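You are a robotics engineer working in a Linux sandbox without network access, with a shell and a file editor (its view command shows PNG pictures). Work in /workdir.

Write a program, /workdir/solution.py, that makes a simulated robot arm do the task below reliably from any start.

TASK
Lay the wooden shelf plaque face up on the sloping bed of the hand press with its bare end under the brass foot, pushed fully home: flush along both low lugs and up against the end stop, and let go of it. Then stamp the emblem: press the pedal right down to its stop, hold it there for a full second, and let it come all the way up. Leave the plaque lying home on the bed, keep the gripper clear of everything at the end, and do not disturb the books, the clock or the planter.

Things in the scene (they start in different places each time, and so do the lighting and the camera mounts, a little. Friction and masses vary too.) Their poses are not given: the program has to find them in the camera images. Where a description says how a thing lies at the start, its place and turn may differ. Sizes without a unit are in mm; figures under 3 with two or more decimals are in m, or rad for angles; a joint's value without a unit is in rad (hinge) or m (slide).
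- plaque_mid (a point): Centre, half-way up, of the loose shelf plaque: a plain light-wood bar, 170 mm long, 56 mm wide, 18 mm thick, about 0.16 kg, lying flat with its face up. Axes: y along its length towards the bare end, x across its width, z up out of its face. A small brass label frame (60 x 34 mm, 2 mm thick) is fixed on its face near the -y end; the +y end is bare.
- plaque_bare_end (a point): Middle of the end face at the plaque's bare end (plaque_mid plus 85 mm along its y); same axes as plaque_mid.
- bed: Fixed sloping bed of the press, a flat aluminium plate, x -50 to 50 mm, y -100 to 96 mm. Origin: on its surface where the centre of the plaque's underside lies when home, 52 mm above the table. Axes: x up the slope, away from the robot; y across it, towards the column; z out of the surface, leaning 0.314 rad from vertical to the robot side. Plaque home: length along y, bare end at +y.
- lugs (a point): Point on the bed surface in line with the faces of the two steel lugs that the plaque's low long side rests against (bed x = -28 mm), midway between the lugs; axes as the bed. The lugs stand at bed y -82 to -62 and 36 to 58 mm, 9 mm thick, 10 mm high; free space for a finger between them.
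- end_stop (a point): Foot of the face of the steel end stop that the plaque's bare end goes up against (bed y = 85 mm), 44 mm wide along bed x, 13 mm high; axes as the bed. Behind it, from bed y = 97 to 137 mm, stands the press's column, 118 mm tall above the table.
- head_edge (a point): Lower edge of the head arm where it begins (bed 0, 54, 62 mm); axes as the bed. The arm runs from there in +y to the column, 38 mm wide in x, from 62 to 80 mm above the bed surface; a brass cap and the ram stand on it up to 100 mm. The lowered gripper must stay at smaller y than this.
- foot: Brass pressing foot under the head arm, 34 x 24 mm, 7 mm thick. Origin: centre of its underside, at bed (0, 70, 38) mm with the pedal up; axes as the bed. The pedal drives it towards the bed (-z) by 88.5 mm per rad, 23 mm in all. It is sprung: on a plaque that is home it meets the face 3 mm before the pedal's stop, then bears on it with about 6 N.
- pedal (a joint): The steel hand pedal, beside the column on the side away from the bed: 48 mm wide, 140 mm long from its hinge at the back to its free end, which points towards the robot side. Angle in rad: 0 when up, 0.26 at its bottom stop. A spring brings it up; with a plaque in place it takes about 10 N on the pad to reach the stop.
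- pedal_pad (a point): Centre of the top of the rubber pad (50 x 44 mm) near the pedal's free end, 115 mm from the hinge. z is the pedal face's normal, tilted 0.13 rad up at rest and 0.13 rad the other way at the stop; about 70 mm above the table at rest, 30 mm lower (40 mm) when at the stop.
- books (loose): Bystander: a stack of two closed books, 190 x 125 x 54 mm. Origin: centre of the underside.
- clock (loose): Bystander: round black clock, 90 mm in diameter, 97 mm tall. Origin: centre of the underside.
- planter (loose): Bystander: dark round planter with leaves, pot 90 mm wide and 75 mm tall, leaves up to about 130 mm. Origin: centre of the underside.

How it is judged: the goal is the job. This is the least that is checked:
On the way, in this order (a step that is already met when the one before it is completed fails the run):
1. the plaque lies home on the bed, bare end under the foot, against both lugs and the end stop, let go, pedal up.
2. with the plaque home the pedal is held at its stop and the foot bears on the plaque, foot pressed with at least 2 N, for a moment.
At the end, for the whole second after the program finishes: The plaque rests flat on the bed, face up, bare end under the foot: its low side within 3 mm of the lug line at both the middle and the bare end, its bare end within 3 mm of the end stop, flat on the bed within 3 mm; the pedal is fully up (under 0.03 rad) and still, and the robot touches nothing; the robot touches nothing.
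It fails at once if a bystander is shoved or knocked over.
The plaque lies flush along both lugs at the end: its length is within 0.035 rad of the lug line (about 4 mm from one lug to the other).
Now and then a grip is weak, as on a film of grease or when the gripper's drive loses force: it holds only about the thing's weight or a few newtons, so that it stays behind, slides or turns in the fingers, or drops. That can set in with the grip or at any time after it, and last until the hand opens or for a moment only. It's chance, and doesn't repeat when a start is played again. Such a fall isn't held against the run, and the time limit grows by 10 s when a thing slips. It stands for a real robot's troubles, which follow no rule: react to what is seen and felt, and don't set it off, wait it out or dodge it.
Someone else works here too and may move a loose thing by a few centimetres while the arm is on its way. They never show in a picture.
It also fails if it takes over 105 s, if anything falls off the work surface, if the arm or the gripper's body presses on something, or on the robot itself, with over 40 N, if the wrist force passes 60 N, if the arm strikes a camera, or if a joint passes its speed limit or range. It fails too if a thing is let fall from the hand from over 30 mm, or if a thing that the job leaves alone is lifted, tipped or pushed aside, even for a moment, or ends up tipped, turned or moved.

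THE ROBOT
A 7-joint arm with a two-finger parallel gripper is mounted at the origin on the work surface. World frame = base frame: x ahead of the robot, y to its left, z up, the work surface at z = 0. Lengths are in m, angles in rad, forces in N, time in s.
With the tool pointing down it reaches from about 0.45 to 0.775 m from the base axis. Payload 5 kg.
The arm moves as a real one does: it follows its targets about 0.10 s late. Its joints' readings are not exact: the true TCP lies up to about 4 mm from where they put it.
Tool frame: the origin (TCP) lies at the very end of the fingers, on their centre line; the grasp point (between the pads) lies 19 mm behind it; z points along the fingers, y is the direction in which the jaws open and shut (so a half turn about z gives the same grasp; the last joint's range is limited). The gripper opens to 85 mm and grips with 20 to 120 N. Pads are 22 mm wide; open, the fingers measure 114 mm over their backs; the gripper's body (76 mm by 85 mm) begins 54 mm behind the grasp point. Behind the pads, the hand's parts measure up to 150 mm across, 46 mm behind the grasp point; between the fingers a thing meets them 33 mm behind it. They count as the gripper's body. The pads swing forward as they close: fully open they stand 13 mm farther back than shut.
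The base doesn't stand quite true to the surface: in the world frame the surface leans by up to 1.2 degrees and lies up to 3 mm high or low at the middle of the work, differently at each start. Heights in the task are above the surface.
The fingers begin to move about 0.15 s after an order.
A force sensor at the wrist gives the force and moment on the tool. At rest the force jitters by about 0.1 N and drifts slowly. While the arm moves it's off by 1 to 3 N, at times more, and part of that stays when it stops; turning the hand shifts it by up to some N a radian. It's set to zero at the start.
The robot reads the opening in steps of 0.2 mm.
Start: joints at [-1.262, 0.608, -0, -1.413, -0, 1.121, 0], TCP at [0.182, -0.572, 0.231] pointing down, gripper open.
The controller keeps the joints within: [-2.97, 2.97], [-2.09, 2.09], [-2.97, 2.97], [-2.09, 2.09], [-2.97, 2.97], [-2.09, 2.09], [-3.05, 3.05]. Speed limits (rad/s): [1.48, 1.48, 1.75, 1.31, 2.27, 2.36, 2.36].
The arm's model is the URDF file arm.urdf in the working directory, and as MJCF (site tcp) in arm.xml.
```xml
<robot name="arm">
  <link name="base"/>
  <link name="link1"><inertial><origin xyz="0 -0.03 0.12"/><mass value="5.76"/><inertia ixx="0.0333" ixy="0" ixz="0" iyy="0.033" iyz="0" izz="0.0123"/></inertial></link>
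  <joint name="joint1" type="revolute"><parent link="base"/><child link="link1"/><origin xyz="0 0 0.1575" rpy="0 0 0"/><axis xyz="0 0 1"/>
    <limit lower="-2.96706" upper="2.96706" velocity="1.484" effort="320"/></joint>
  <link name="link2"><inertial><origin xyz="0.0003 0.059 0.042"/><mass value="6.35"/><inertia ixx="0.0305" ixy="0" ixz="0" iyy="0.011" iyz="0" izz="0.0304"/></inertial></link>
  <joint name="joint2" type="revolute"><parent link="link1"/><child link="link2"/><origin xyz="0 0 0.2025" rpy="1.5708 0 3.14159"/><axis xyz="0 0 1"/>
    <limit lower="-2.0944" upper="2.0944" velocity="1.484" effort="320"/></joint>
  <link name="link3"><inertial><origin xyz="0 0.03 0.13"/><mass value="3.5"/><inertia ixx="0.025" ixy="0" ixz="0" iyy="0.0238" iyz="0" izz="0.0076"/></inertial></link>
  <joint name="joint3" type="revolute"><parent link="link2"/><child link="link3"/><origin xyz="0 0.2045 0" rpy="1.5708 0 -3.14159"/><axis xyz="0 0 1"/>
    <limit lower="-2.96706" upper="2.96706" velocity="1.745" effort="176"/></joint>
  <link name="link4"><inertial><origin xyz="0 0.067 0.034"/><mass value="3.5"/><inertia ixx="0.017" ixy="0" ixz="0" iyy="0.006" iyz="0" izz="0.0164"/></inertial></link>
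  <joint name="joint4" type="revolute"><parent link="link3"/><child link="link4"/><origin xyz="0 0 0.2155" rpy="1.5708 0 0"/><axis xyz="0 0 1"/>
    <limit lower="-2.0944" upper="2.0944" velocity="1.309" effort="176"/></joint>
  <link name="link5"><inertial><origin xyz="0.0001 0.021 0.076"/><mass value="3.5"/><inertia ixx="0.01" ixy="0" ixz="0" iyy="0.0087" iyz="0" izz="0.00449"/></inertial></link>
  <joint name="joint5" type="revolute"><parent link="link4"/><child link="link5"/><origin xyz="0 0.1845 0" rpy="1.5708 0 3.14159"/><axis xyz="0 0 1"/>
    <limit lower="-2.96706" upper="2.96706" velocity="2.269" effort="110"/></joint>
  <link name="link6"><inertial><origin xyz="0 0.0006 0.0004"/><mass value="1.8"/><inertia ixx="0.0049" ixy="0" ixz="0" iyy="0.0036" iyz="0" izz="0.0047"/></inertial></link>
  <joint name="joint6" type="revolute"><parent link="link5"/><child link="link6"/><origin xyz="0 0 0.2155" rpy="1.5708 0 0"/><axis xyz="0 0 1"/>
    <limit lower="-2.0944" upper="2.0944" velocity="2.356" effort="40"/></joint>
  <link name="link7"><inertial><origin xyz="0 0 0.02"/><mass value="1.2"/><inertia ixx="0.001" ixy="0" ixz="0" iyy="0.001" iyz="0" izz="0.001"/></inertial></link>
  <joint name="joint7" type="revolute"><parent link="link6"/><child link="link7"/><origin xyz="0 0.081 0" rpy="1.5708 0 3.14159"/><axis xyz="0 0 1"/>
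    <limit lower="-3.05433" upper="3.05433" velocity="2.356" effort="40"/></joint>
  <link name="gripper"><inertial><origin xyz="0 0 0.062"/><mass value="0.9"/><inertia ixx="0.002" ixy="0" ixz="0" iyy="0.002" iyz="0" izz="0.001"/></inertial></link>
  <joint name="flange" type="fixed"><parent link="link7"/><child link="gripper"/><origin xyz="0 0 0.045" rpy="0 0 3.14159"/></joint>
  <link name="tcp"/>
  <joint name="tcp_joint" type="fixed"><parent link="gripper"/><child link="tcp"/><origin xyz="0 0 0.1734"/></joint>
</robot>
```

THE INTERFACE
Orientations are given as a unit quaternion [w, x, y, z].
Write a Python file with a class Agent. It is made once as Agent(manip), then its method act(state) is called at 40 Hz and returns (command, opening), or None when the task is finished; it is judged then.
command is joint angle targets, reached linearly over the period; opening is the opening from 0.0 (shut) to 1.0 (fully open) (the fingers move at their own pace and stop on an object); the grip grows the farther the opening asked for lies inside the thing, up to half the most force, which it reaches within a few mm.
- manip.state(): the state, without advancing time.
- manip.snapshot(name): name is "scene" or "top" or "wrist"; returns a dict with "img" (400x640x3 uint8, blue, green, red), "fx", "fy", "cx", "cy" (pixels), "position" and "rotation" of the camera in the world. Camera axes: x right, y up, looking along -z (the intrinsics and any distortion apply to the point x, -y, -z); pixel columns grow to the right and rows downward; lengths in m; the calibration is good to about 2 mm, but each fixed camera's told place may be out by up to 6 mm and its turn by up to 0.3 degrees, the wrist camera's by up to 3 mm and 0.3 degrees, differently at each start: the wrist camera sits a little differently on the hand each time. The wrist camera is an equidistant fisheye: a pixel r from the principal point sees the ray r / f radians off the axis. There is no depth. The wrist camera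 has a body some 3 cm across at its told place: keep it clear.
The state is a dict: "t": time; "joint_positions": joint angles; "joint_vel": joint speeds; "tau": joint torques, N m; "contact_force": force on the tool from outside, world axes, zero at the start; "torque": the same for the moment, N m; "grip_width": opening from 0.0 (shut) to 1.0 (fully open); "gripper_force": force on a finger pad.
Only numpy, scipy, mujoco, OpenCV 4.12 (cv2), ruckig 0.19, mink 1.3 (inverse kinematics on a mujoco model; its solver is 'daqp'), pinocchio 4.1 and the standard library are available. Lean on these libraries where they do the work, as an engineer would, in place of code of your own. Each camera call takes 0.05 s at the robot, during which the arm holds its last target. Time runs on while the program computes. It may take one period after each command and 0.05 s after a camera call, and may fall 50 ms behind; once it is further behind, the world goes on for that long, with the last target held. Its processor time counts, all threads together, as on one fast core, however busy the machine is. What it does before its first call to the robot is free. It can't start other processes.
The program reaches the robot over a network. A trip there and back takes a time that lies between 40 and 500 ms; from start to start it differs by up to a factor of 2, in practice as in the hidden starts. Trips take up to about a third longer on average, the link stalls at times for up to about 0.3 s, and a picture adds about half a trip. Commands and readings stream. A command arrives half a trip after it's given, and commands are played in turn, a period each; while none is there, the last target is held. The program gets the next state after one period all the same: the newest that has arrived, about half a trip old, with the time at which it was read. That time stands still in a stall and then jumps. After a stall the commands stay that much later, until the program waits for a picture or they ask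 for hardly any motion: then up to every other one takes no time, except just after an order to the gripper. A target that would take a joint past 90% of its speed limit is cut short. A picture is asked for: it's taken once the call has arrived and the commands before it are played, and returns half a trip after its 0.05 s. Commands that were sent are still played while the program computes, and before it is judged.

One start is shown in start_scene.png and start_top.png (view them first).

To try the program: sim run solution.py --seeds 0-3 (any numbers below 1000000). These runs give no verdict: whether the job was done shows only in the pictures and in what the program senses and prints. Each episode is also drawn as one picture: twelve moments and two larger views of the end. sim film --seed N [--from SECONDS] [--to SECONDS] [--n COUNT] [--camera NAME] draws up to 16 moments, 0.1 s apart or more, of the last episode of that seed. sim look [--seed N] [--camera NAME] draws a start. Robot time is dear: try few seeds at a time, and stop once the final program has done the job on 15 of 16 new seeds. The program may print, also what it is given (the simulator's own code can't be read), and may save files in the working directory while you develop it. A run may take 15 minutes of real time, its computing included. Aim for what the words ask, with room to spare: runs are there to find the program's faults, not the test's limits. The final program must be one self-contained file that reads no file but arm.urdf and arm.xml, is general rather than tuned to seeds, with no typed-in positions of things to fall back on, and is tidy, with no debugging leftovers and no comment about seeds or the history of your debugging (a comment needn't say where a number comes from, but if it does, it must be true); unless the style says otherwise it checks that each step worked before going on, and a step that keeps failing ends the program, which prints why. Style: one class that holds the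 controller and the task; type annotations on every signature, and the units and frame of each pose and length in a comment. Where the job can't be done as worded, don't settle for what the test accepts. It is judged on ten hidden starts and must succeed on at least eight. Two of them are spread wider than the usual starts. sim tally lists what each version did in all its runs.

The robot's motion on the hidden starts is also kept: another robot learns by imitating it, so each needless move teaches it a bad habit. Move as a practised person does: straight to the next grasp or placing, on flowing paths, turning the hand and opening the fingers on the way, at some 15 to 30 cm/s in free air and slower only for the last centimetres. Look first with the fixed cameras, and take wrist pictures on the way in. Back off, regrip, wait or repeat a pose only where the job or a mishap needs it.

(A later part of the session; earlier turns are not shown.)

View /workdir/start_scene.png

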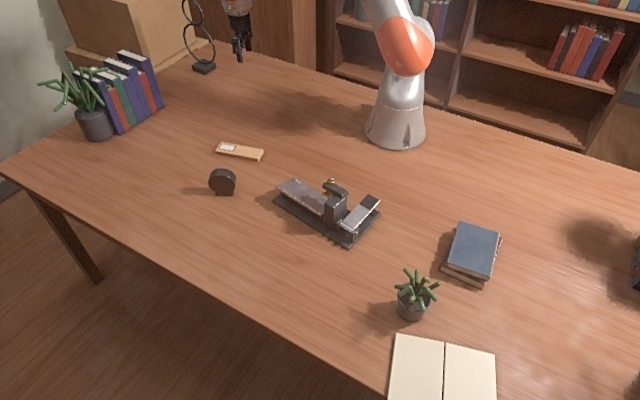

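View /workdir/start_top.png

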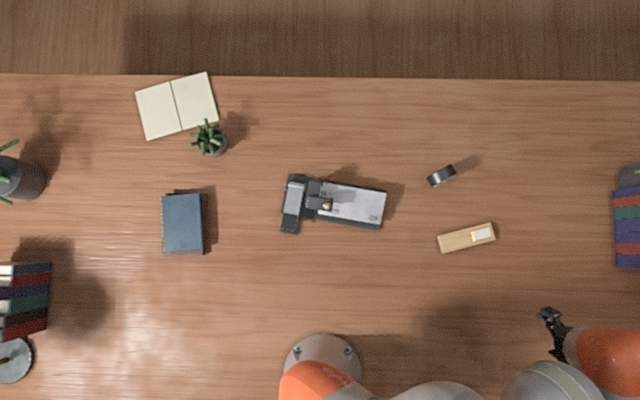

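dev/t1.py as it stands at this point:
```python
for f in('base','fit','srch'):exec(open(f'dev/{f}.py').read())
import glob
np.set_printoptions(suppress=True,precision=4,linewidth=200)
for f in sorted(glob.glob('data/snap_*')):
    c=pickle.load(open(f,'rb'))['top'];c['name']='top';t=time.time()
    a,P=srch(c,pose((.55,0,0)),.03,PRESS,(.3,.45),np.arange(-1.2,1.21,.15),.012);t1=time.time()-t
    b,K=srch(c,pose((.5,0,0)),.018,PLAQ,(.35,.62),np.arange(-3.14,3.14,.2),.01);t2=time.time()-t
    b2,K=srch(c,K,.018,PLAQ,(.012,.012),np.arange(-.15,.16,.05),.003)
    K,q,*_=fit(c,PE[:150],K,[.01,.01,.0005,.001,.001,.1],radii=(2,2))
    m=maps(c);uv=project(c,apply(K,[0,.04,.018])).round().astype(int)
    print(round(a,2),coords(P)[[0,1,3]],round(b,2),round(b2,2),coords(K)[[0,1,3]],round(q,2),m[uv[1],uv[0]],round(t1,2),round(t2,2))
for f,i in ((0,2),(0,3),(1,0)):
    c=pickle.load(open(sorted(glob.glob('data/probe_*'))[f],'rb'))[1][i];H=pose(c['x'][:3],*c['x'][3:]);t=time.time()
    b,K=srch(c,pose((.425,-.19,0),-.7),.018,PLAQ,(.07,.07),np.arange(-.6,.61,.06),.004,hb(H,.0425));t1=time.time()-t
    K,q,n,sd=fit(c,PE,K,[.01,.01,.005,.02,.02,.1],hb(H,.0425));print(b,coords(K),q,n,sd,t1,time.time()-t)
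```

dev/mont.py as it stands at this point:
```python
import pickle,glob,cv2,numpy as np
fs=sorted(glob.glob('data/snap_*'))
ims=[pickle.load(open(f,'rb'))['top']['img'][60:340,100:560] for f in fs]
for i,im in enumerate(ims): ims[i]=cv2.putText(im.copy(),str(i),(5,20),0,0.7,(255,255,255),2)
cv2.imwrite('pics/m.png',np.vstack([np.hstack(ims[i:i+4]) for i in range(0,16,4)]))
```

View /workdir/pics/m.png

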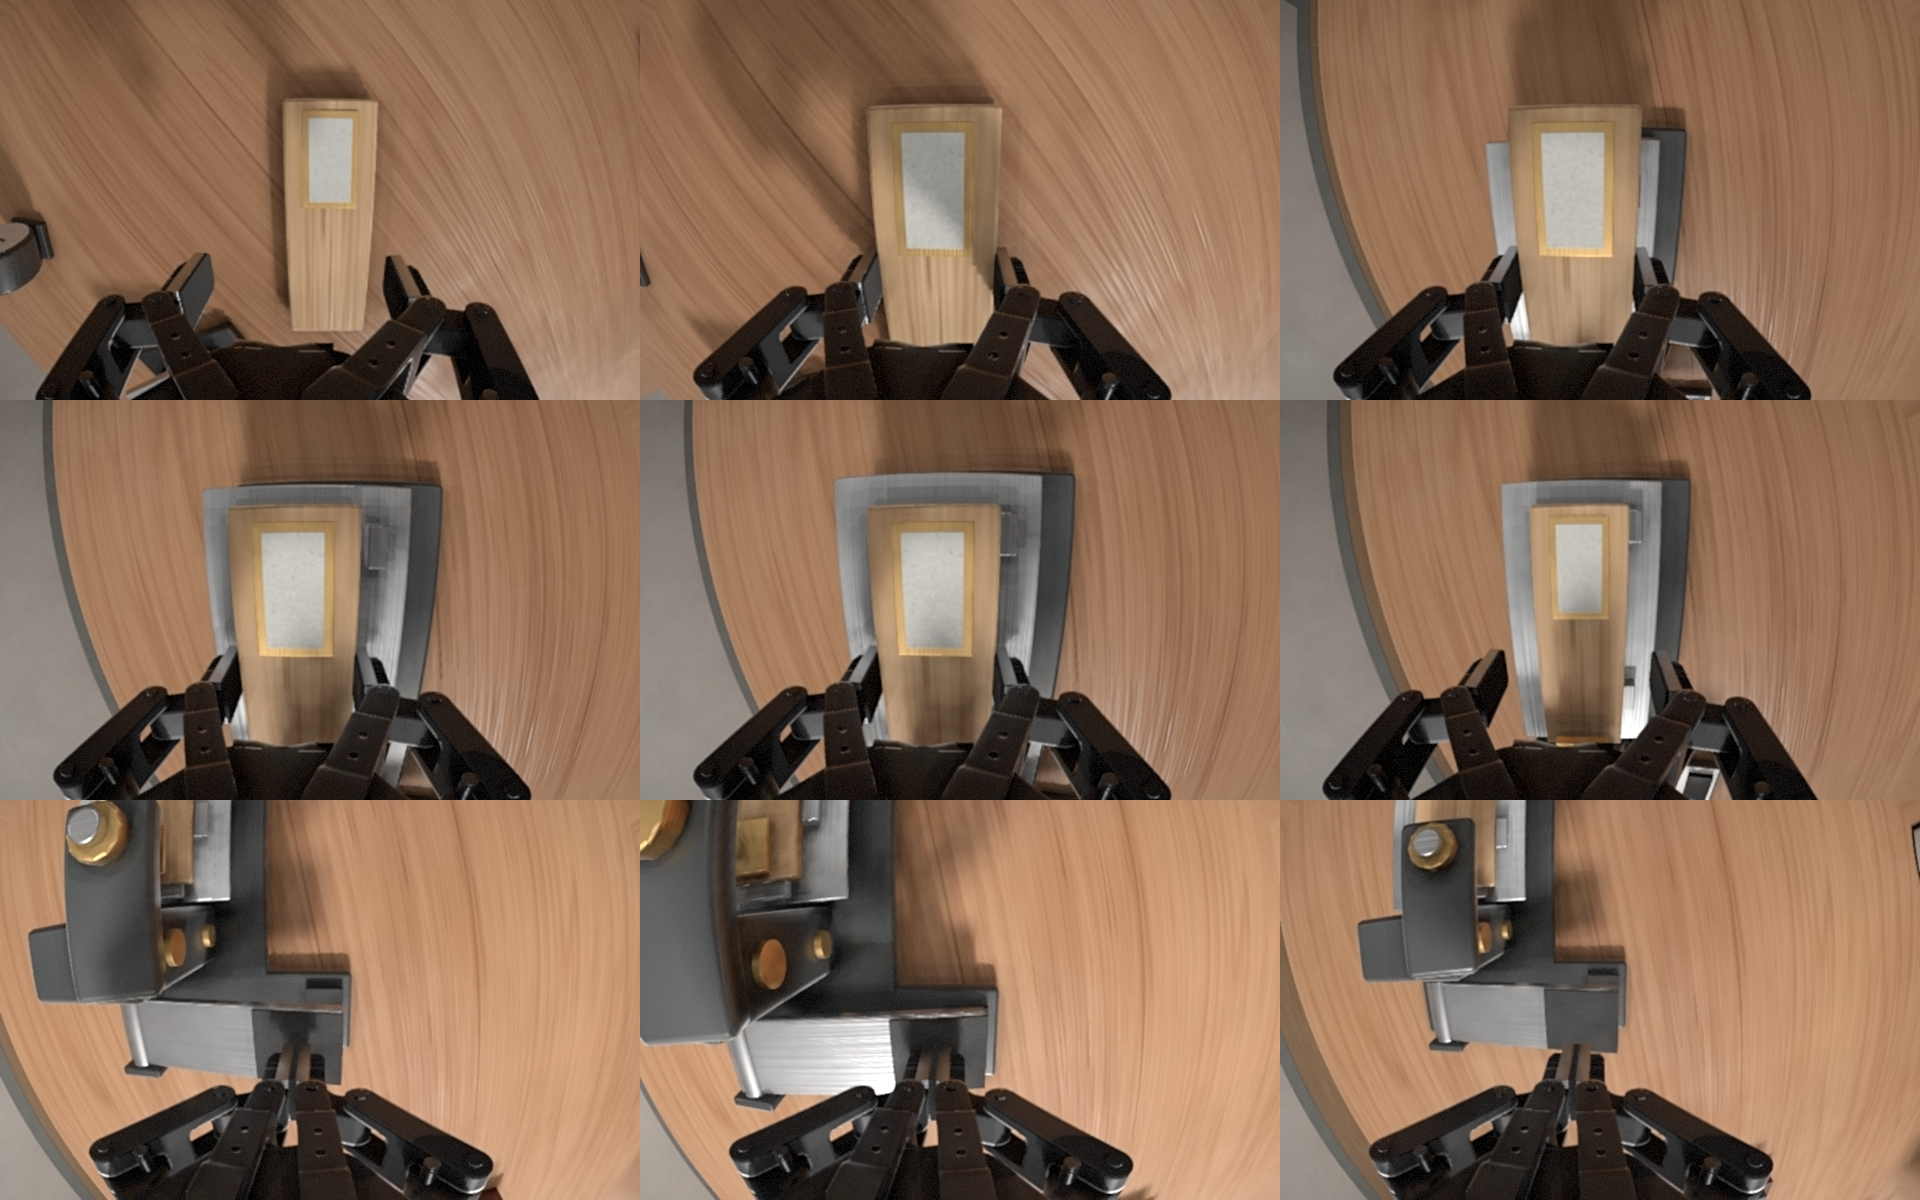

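```bash
cd /workdir; mkdir -p looks; time (for s in $(seq 100 179); do f=$(sim look --seed $s --camera top | sed 's/picture: //'); mv $f looks/$s.png; done)
cat > dev/t4.py <<'E'
for f in('base','fit','srch'):exec(open(f'dev/{f}.py').read())
import glob
np.set_printoptions(suppress=True,precision=3,linewidth=200)
cs=[pickle.load(open(f,'rb'))['top'] for f in sorted(glob.glob('data/snap_*'))]
c0=dict(cs[0]);c0['position']=np.mean([c['position'] for c in cs],0);c0['rotation']=Rotation.from_quat([c['rotation'] for c in cs],scalar_first=True).mean().as_quat(scalar_first=True)
print(np.std([c['position'] for c in cs],0))
cs+=[dict(c0,img=cv2.imread(f)) for f in sorted(glob.glob('looks/*'))]
pickle.dump(cs,open('data/tops.pkl','wb'))
CL=[((-.06,.06,-.035,.035),(0,-1,.5)),((-.045,.045,-.02,.02),(0,1,-1))]
R=[]
for i,c in enumerate(cs):
    c['name']='top'
    a,P=srch(c,pose((.55,0,0)),.03,PRESS,(.3,.45),np.arange(-1.2,1.21,.15),.012);a,P=srch(c,P,.03,PRESS,(.015,.015),np.arange(-.12,.13,.03),.004)
    b,K=srch(c,pose((.5,0,0)),.018,PLAQ,(.35,.62),np.arange(-3.14,3.14,.2),.01);b,K=srch(c,K,.018,PLAQ,(.012,.012),np.arange(-.15,.16,.05),.003)
    d,C=srch(c,pose(K[:3,3]),.06,CL,(.3,.3),np.arange(0,3.14,.2),.006,[(P,(-.14,-.12,0),(.08,.23,.1))])
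    p=coords(P);w=apply(P@BED,[0,-.01,.303]);pad=apply(P,[-.093,.175,0])
    r=np.r_[a,p[[0,1,3]],b,coords(K)[[0,1,3]],d,coords(np.linalg.inv(K)@C)[[0,1,3]],np.linalg.norm(w-[0,0,.36]),np.hypot(*pad[:2]),np.hypot(*K[:2,3])];R.append(r)
    if r[12]<.43 or r[13]<.44 or np.hypot(r[9],r[10])<.13 or b<.55 or d<.5:print(i,r)
R=np.array(R);print(np.percentile(R,[0,5,50,95,100],axis=0))
E
python dev/t4.py
```

```text
[0.022 0.014 0.009]
1 [ 0.91   0.609 -0.04  -0.24   0.686  0.53  -0.24   0.61   0.463  0.022 -0.22   1.39   0.517  0.58   0.582]
4 [ 0.878  0.578 -0.037 -0.18   0.555  0.452 -0.324 -0.29   0.465  0.232  0.019  2.09   0.485  0.54   0.556]
6 [ 0.9    0.479 -0.008 -0.12   0.704  0.434 -0.281  0.41   0.45   0.16  -0.174  1.39   0.385  0.444  0.517]
7 [ 0.928  0.61   0.06   0.12   0.707  0.409 -0.353 -0.39   0.487  0.254  0.092  2.19   0.52   0.544  0.54 ]
8 [ 0.811  0.614 -0.037 -0.06   0.669  0.562 -0.297 -0.49   0.326  0.106 -0.032  2.89   0.522  0.551  0.635]
9 [ 0.91   0.717 -0.092  0.12   0.671  0.58  -0.226  0.91   0.481 -0.057 -0.151  1.49   0.636  0.608  0.622]
11 [ 0.898  0.506 -0.073 -0.24   0.636  0.43  -0.34  -0.54   0.496  0.195  0.096  2.74   0.417  0.472  0.548]
12 [ 0.909  0.554  0.011 -0.18   0.708  0.54  -0.3   -0.29   0.567  0.099 -0.039  2.09   0.461  0.533  0.618]
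13 [ 0.899  0.549  0.08  -0.12   0.664  0.469 -0.154 -0.89   0.381  0.297  0.014  2.69   0.463  0.547  0.494]
14 [ 0.909  0.526  0.096  0.18   0.705  0.35  -0.39   0.36   0.367 -0.261 -0.216  0.24   0.442  0.475  0.524]
15 [ 0.845  0.623  0.004 -0.21   0.652  0.52  -0.273 -0.19   0.325  0.143 -0.046  2.39   0.53   0.6    0.587]
16 [ 0.811  0.587  0.028 -0.18   0.645  0.591 -0.217  1.06   0.288 -0.091 -0.12   0.94   0.494  0.569  0.63 ]
17 [ 0.922  0.654  0.112  0.06   0.642  0.523 -0.257 -0.14   0.491  0.217 -0.121  2.34   0.57   0.618  0.583]
18 [ 0.833  0.474  0.056 -0.03   0.636  0.53  -0.28   0.01   0.35   0.161 -0.062  2.19   0.384  0.451  0.599]
19 [ 0.916  0.629 -0.029  0.21   0.681  0.443 -0.367  0.01   0.461  0.258  0.021  1.79   0.543  0.516  0.575]
21 [ 0.923  0.57   0.1   -0.03   0.529  0.37  -0.303  0.01   0.48   0.299 -0.129  1.99   0.486  0.557  0.478]
22 [ 0.917  0.534 -0.052  0.03   0.673  0.556 -0.372 -0.29   0.463  0.169  0.063  2.09   0.446  0.452  0.669]
24 [ 0.94   0.599 -0.016 -0.09   0.677  0.459 -0.333  1.01   0.495  0.042 -0.236  0.79   0.506  0.548  0.566]
25 [ 0.912  0.529  0.079 -0.09   0.706  0.36  -0.377  0.01   0.355 -0.189 -0.298  0.39   0.443  0.523  0.521]
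28 [ 0.913  0.576  0.08  -0.24   0.673  0.307 -0.315 -0.59   0.217 -0.31   0.053  1.39   0.492  0.593  0.44 ]
29 [ 0.854  0.594 -0.025  0.09   0.667  0.372 -0.388 -0.84   0.415  0.187  0.235 -2.843  0.504  0.506  0.537]
30 [ 0.939  0.518  0.059  0.09   0.681  0.418 -0.306 -0.34   0.571  0.249 -0.001  2.54   0.428  0.467  0.518]
32 [ 0.884  0.675  0.069  0.27   0.61   0.379 -0.433 -0.24   0.225 -0.15  -0.346  2.84   0.589  0.579  0.575]
33 [ 0.906  0.491  0.052 -0.06   0.643  0.422 -0.456 -0.19   0.541  0.235  0.112  2.59   0.4    0.47   0.622]
35 [ 0.934  0.555  0.065 -0.18   0.59   0.538 -0.336 -0.79   0.573  0.123  0.039  2.59   0.467  0.556  0.635]
36 [ 0.888  0.586  0.06   0.12   0.663  0.556 -0.276  0.01   0.456  0.101 -0.145  1.79   0.496  0.523  0.621]
37 [ 0.832  0.614 -0.085  0.06   0.68   0.446 -0.247 -0.04   0.366  0.245 -0.128  2.24   0.531  0.518  0.509]
38 [ 0.811  0.59  -0.037 -0.12   0.683  0.454 -0.244 -0.79   0.292  0.233  0.056 -3.093  0.497  0.539  0.516]
39 [ 0.902  0.658 -0.06  -0.12   0.688  0.523 -0.247  0.01   0.492  0.19  -0.152  2.19   0.567  0.6    0.578]
40 [ 0.909  0.569  0.067  0.12   0.692  0.42  -0.33  -0.14   0.42   0.31  -0.053  2.54   0.48   0.51   0.534]
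41 [ 0.895  0.619  0.111 -0.09   0.666  0.418 -0.418  0.71   0.296  0.261 -0.129  1.09   0.536  0.616  0.591]
43 [ 0.914  0.617  0.087  0.21   0.645  0.53  -0.244  0.91   0.353 -0.026 -0.21   1.29   0.532  0.545  0.584]
44 [ 0.905  0.686 -0.084 -0.03   0.689  0.405 -0.324  0.81   0.387  0.163 -0.259  1.39   0.599  0.606  0.518]
45 [ 0.899  0.566 -0.098  0.24   0.604  0.543 -0.42  -0.04   0.489  0.141  0.072  2.24   0.496  0.437  0.686]
46 [ 0.887  0.466  0.02  -0.03   0.646  0.427 -0.379 -0.34   0.472  0.198  0.07   2.54   0.373  0.427  0.571]
48 [ 0.9    0.625  0.041  0.24   0.669  0.451 -0.316  0.66   0.473  0.122 -0.156  1.34   0.537  0.528  0.55 ]
49 [ 0.796  0.542  0.071  0.09   0.687  0.466 -0.299  0.61   0.387  0.113 -0.226  1.19   0.453  0.494  0.554]
51 [ 0.856  0.541 -0.007  0.27   0.695  0.467 -0.221  0.36   0.43   0.142 -0.169  1.64   0.455  0.427  0.517]
52 [ 0.842  0.538 -0.008 -0.03   0.665  0.532 -0.374 -0.39   0.478  0.15   0.062  2.59   0.445  0.481  0.65 ]
53 [ 0.884  0.51   0.107  0.12   0.617  0.404 -0.264 -0.49   0.538  0.317  0.006  2.69   0.428  0.48   0.483]
54 [ 0.761  0.683 -0.004  0.27   0.672  0.452 -0.362 -0.69   0.26   0.178  0.124  2.69   0.597  0.565  0.579]
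55 [ 0.805  0.476  0.149 -0.21   0.652  0.493 -0.253 -0.19   0.425  0.188 -0.086  2.19   0.415  0.541  0.554]
56 [ 0.921  0.503  0.04  -0.12   0.664  0.427 -0.338 -0.44   0.521  0.224  0.046  2.24   0.411  0.486  0.545]
57 [ 0.896  0.473  0.101 -0.18   0.695  0.532 -0.284 -0.44   0.513  0.125 -0.054  2.24   0.394  0.504  0.603]
58 [ 0.87   0.676  0.078  0.24   0.626  0.6   -0.207 -0.09   0.385  0.101 -0.19   2.09   0.589  0.589  0.635]
59 [ 0.931  0.598  0.156  0.12   0.562  0.488 -0.193 -0.49   0.386  0.239 -0.117  2.69   0.524  0.58   0.525]
60 [ 0.88   0.521  0.081 -0.18   0.699  0.458 -0.302  0.71   0.325  0.08  -0.156  1.29   0.437  0.534  0.548]
62 [ 0.876  0.567  0.099 -0.06   0.678  0.436 -0.418  0.21   0.432  0.22   0.027  1.59   0.482  0.559  0.604]
64 [ 0.913  0.482 -0.023  0.12   0.695  0.373 -0.29  -0.24   0.435  0.32  -0.045  2.64   0.393  0.394  0.473]
66 [ 0.918  0.55  -0.012 -0.09   0.641  0.388 -0.222 -0.79   0.225 -0.416 -0.01  -3.093  0.457  0.503  0.447]
67 [ 0.812  0.673 -0.081  0.06   0.666  0.386 -0.365  0.66   0.364  0.192 -0.202  1.74   0.589  0.577  0.532]
68 [ 0.885  0.494 -0.012  0.06   0.668  0.535 -0.235 -0.29   0.481  0.202 -0.109  2.29   0.403  0.421  0.584]
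69 [ 0.873  0.638  0.073  0.18   0.652  0.503 -0.283  0.11   0.382  0.102 -0.06   2.09   0.55   0.563  0.577]
71 [ 0.92   0.522 -0.001  0.06   0.699  0.482 -0.292  0.71   0.482  0.038 -0.159  1.09   0.43   0.451  0.564]
72 [ 0.895  0.483 -0.007 -0.18   0.736  0.518 -0.272  0.71   0.523 -0.    -0.166  1.69   0.389  0.46   0.585]
73 [ 0.929  0.589  0.103 -0.18   0.643  0.541 -0.313  0.26   0.456  0.12  -0.063  1.94   0.508  0.605  0.625]
74 [ 0.842  0.51   0.095  0.03   0.659  0.465 -0.343  0.96   0.398  0.106 -0.204  1.24   0.425  0.491  0.578]
75 [ 0.879  0.491 -0.02  -0.06   0.649  0.57  -0.35   0.66   0.483  0.161 -0.125  1.74   0.398  0.439  0.669]
76 [ 0.826  0.594 -0.02   0.06   0.63   0.366 -0.369 -0.99   0.236  0.135  0.271 -2.893  0.503  0.513  0.52 ]
77 [ 0.905  0.598  0.024 -0.09   0.69   0.478 -0.236 -0.24   0.454  0.193 -0.082  2.24   0.505  0.561  0.533]
78 [ 0.886  0.515  0.032  0.12   0.666  0.45  -0.406 -0.64   0.531  0.165  0.13   2.84   0.423  0.446  0.606]
81 [ 0.844  0.605  0.015  0.21   0.637  0.49  -0.45   0.91   0.321  0.145 -0.108  1.29   0.517  0.506  0.665]
82 [ 0.897  0.625 -0.017 -0.18   0.712  0.416 -0.236 -0.54   0.448  0.243  0.027  1.94   0.532  0.591  0.478]
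83 [ 0.912  0.61  -0.024 -0.18   0.705  0.532 -0.398  0.71   0.46   0.111 -0.119  1.29   0.517  0.574  0.665]
85 [ 0.843  0.507  0.127  0.12   0.68   0.39  -0.28   0.31   0.517  0.244 -0.223  1.89   0.429  0.488  0.48 ]
86 [ 0.93   0.574  0.012  0.24   0.701  0.422 -0.358 -0.94   0.479  0.172  0.164  2.74   0.486  0.47   0.554]
87 [ 0.885  0.537  0.176 -0.09   0.608  0.441 -0.374 -0.49   0.251 -0.055 -0.369  1.29   0.477  0.584  0.578]
88 [ 0.916  0.534  0.032 -0.06   0.678  0.427 -0.456 -0.04   0.495  0.239  0.04   2.04   0.441  0.499  0.625]
89 [ 0.81   0.586  0.092 -0.03   0.642  0.484 -0.35  -0.79   0.283  0.173  0.115  2.99   0.5    0.567  0.597]
90 [ 0.844  0.566  0.016 -0.03   0.661  0.426 -0.295  0.61   0.318  0.167 -0.212  1.59   0.473  0.516  0.519]
92 [ 0.92   0.649  0.113  0.18   0.63   0.518 -0.226 -0.39   0.498  0.193 -0.076  2.59   0.566  0.591  0.565]
95 [ 0.889  0.582  0.013 -0.18   0.655  0.454 -0.221  0.61   0.483  0.08  -0.283  1.39   0.489  0.559  0.505]
[[ 0.761  0.466 -0.115 -0.24   0.529  0.307 -0.456 -1.04   0.217 -0.416 -0.369 -3.093  0.373  0.394  0.44 ]
 [ 0.81   0.481 -0.089 -0.188  0.602  0.369 -0.435 -0.802  0.257 -0.106 -0.253 -2.856  0.394  0.438  0.471]
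 [ 0.898  0.577  0.026 -0.03   0.669  0.453 -0.314 -0.04   0.479  0.168 -0.079  1.94   0.49   0.54   0.57 ]
 [ 0.929  0.675  0.135  0.24   0.707  0.564 -0.215  0.91   0.572  0.299  0.141  2.852  0.59   0.605  0.654]
 [ 0.94   0.717  0.176  0.27   0.736  0.6   -0.154  1.06   0.597  0.357  0.271  3.09   0.636  0.618  0.686]]

real	2m44.461s
user	0m3.032s
sys	0m0.728s
```

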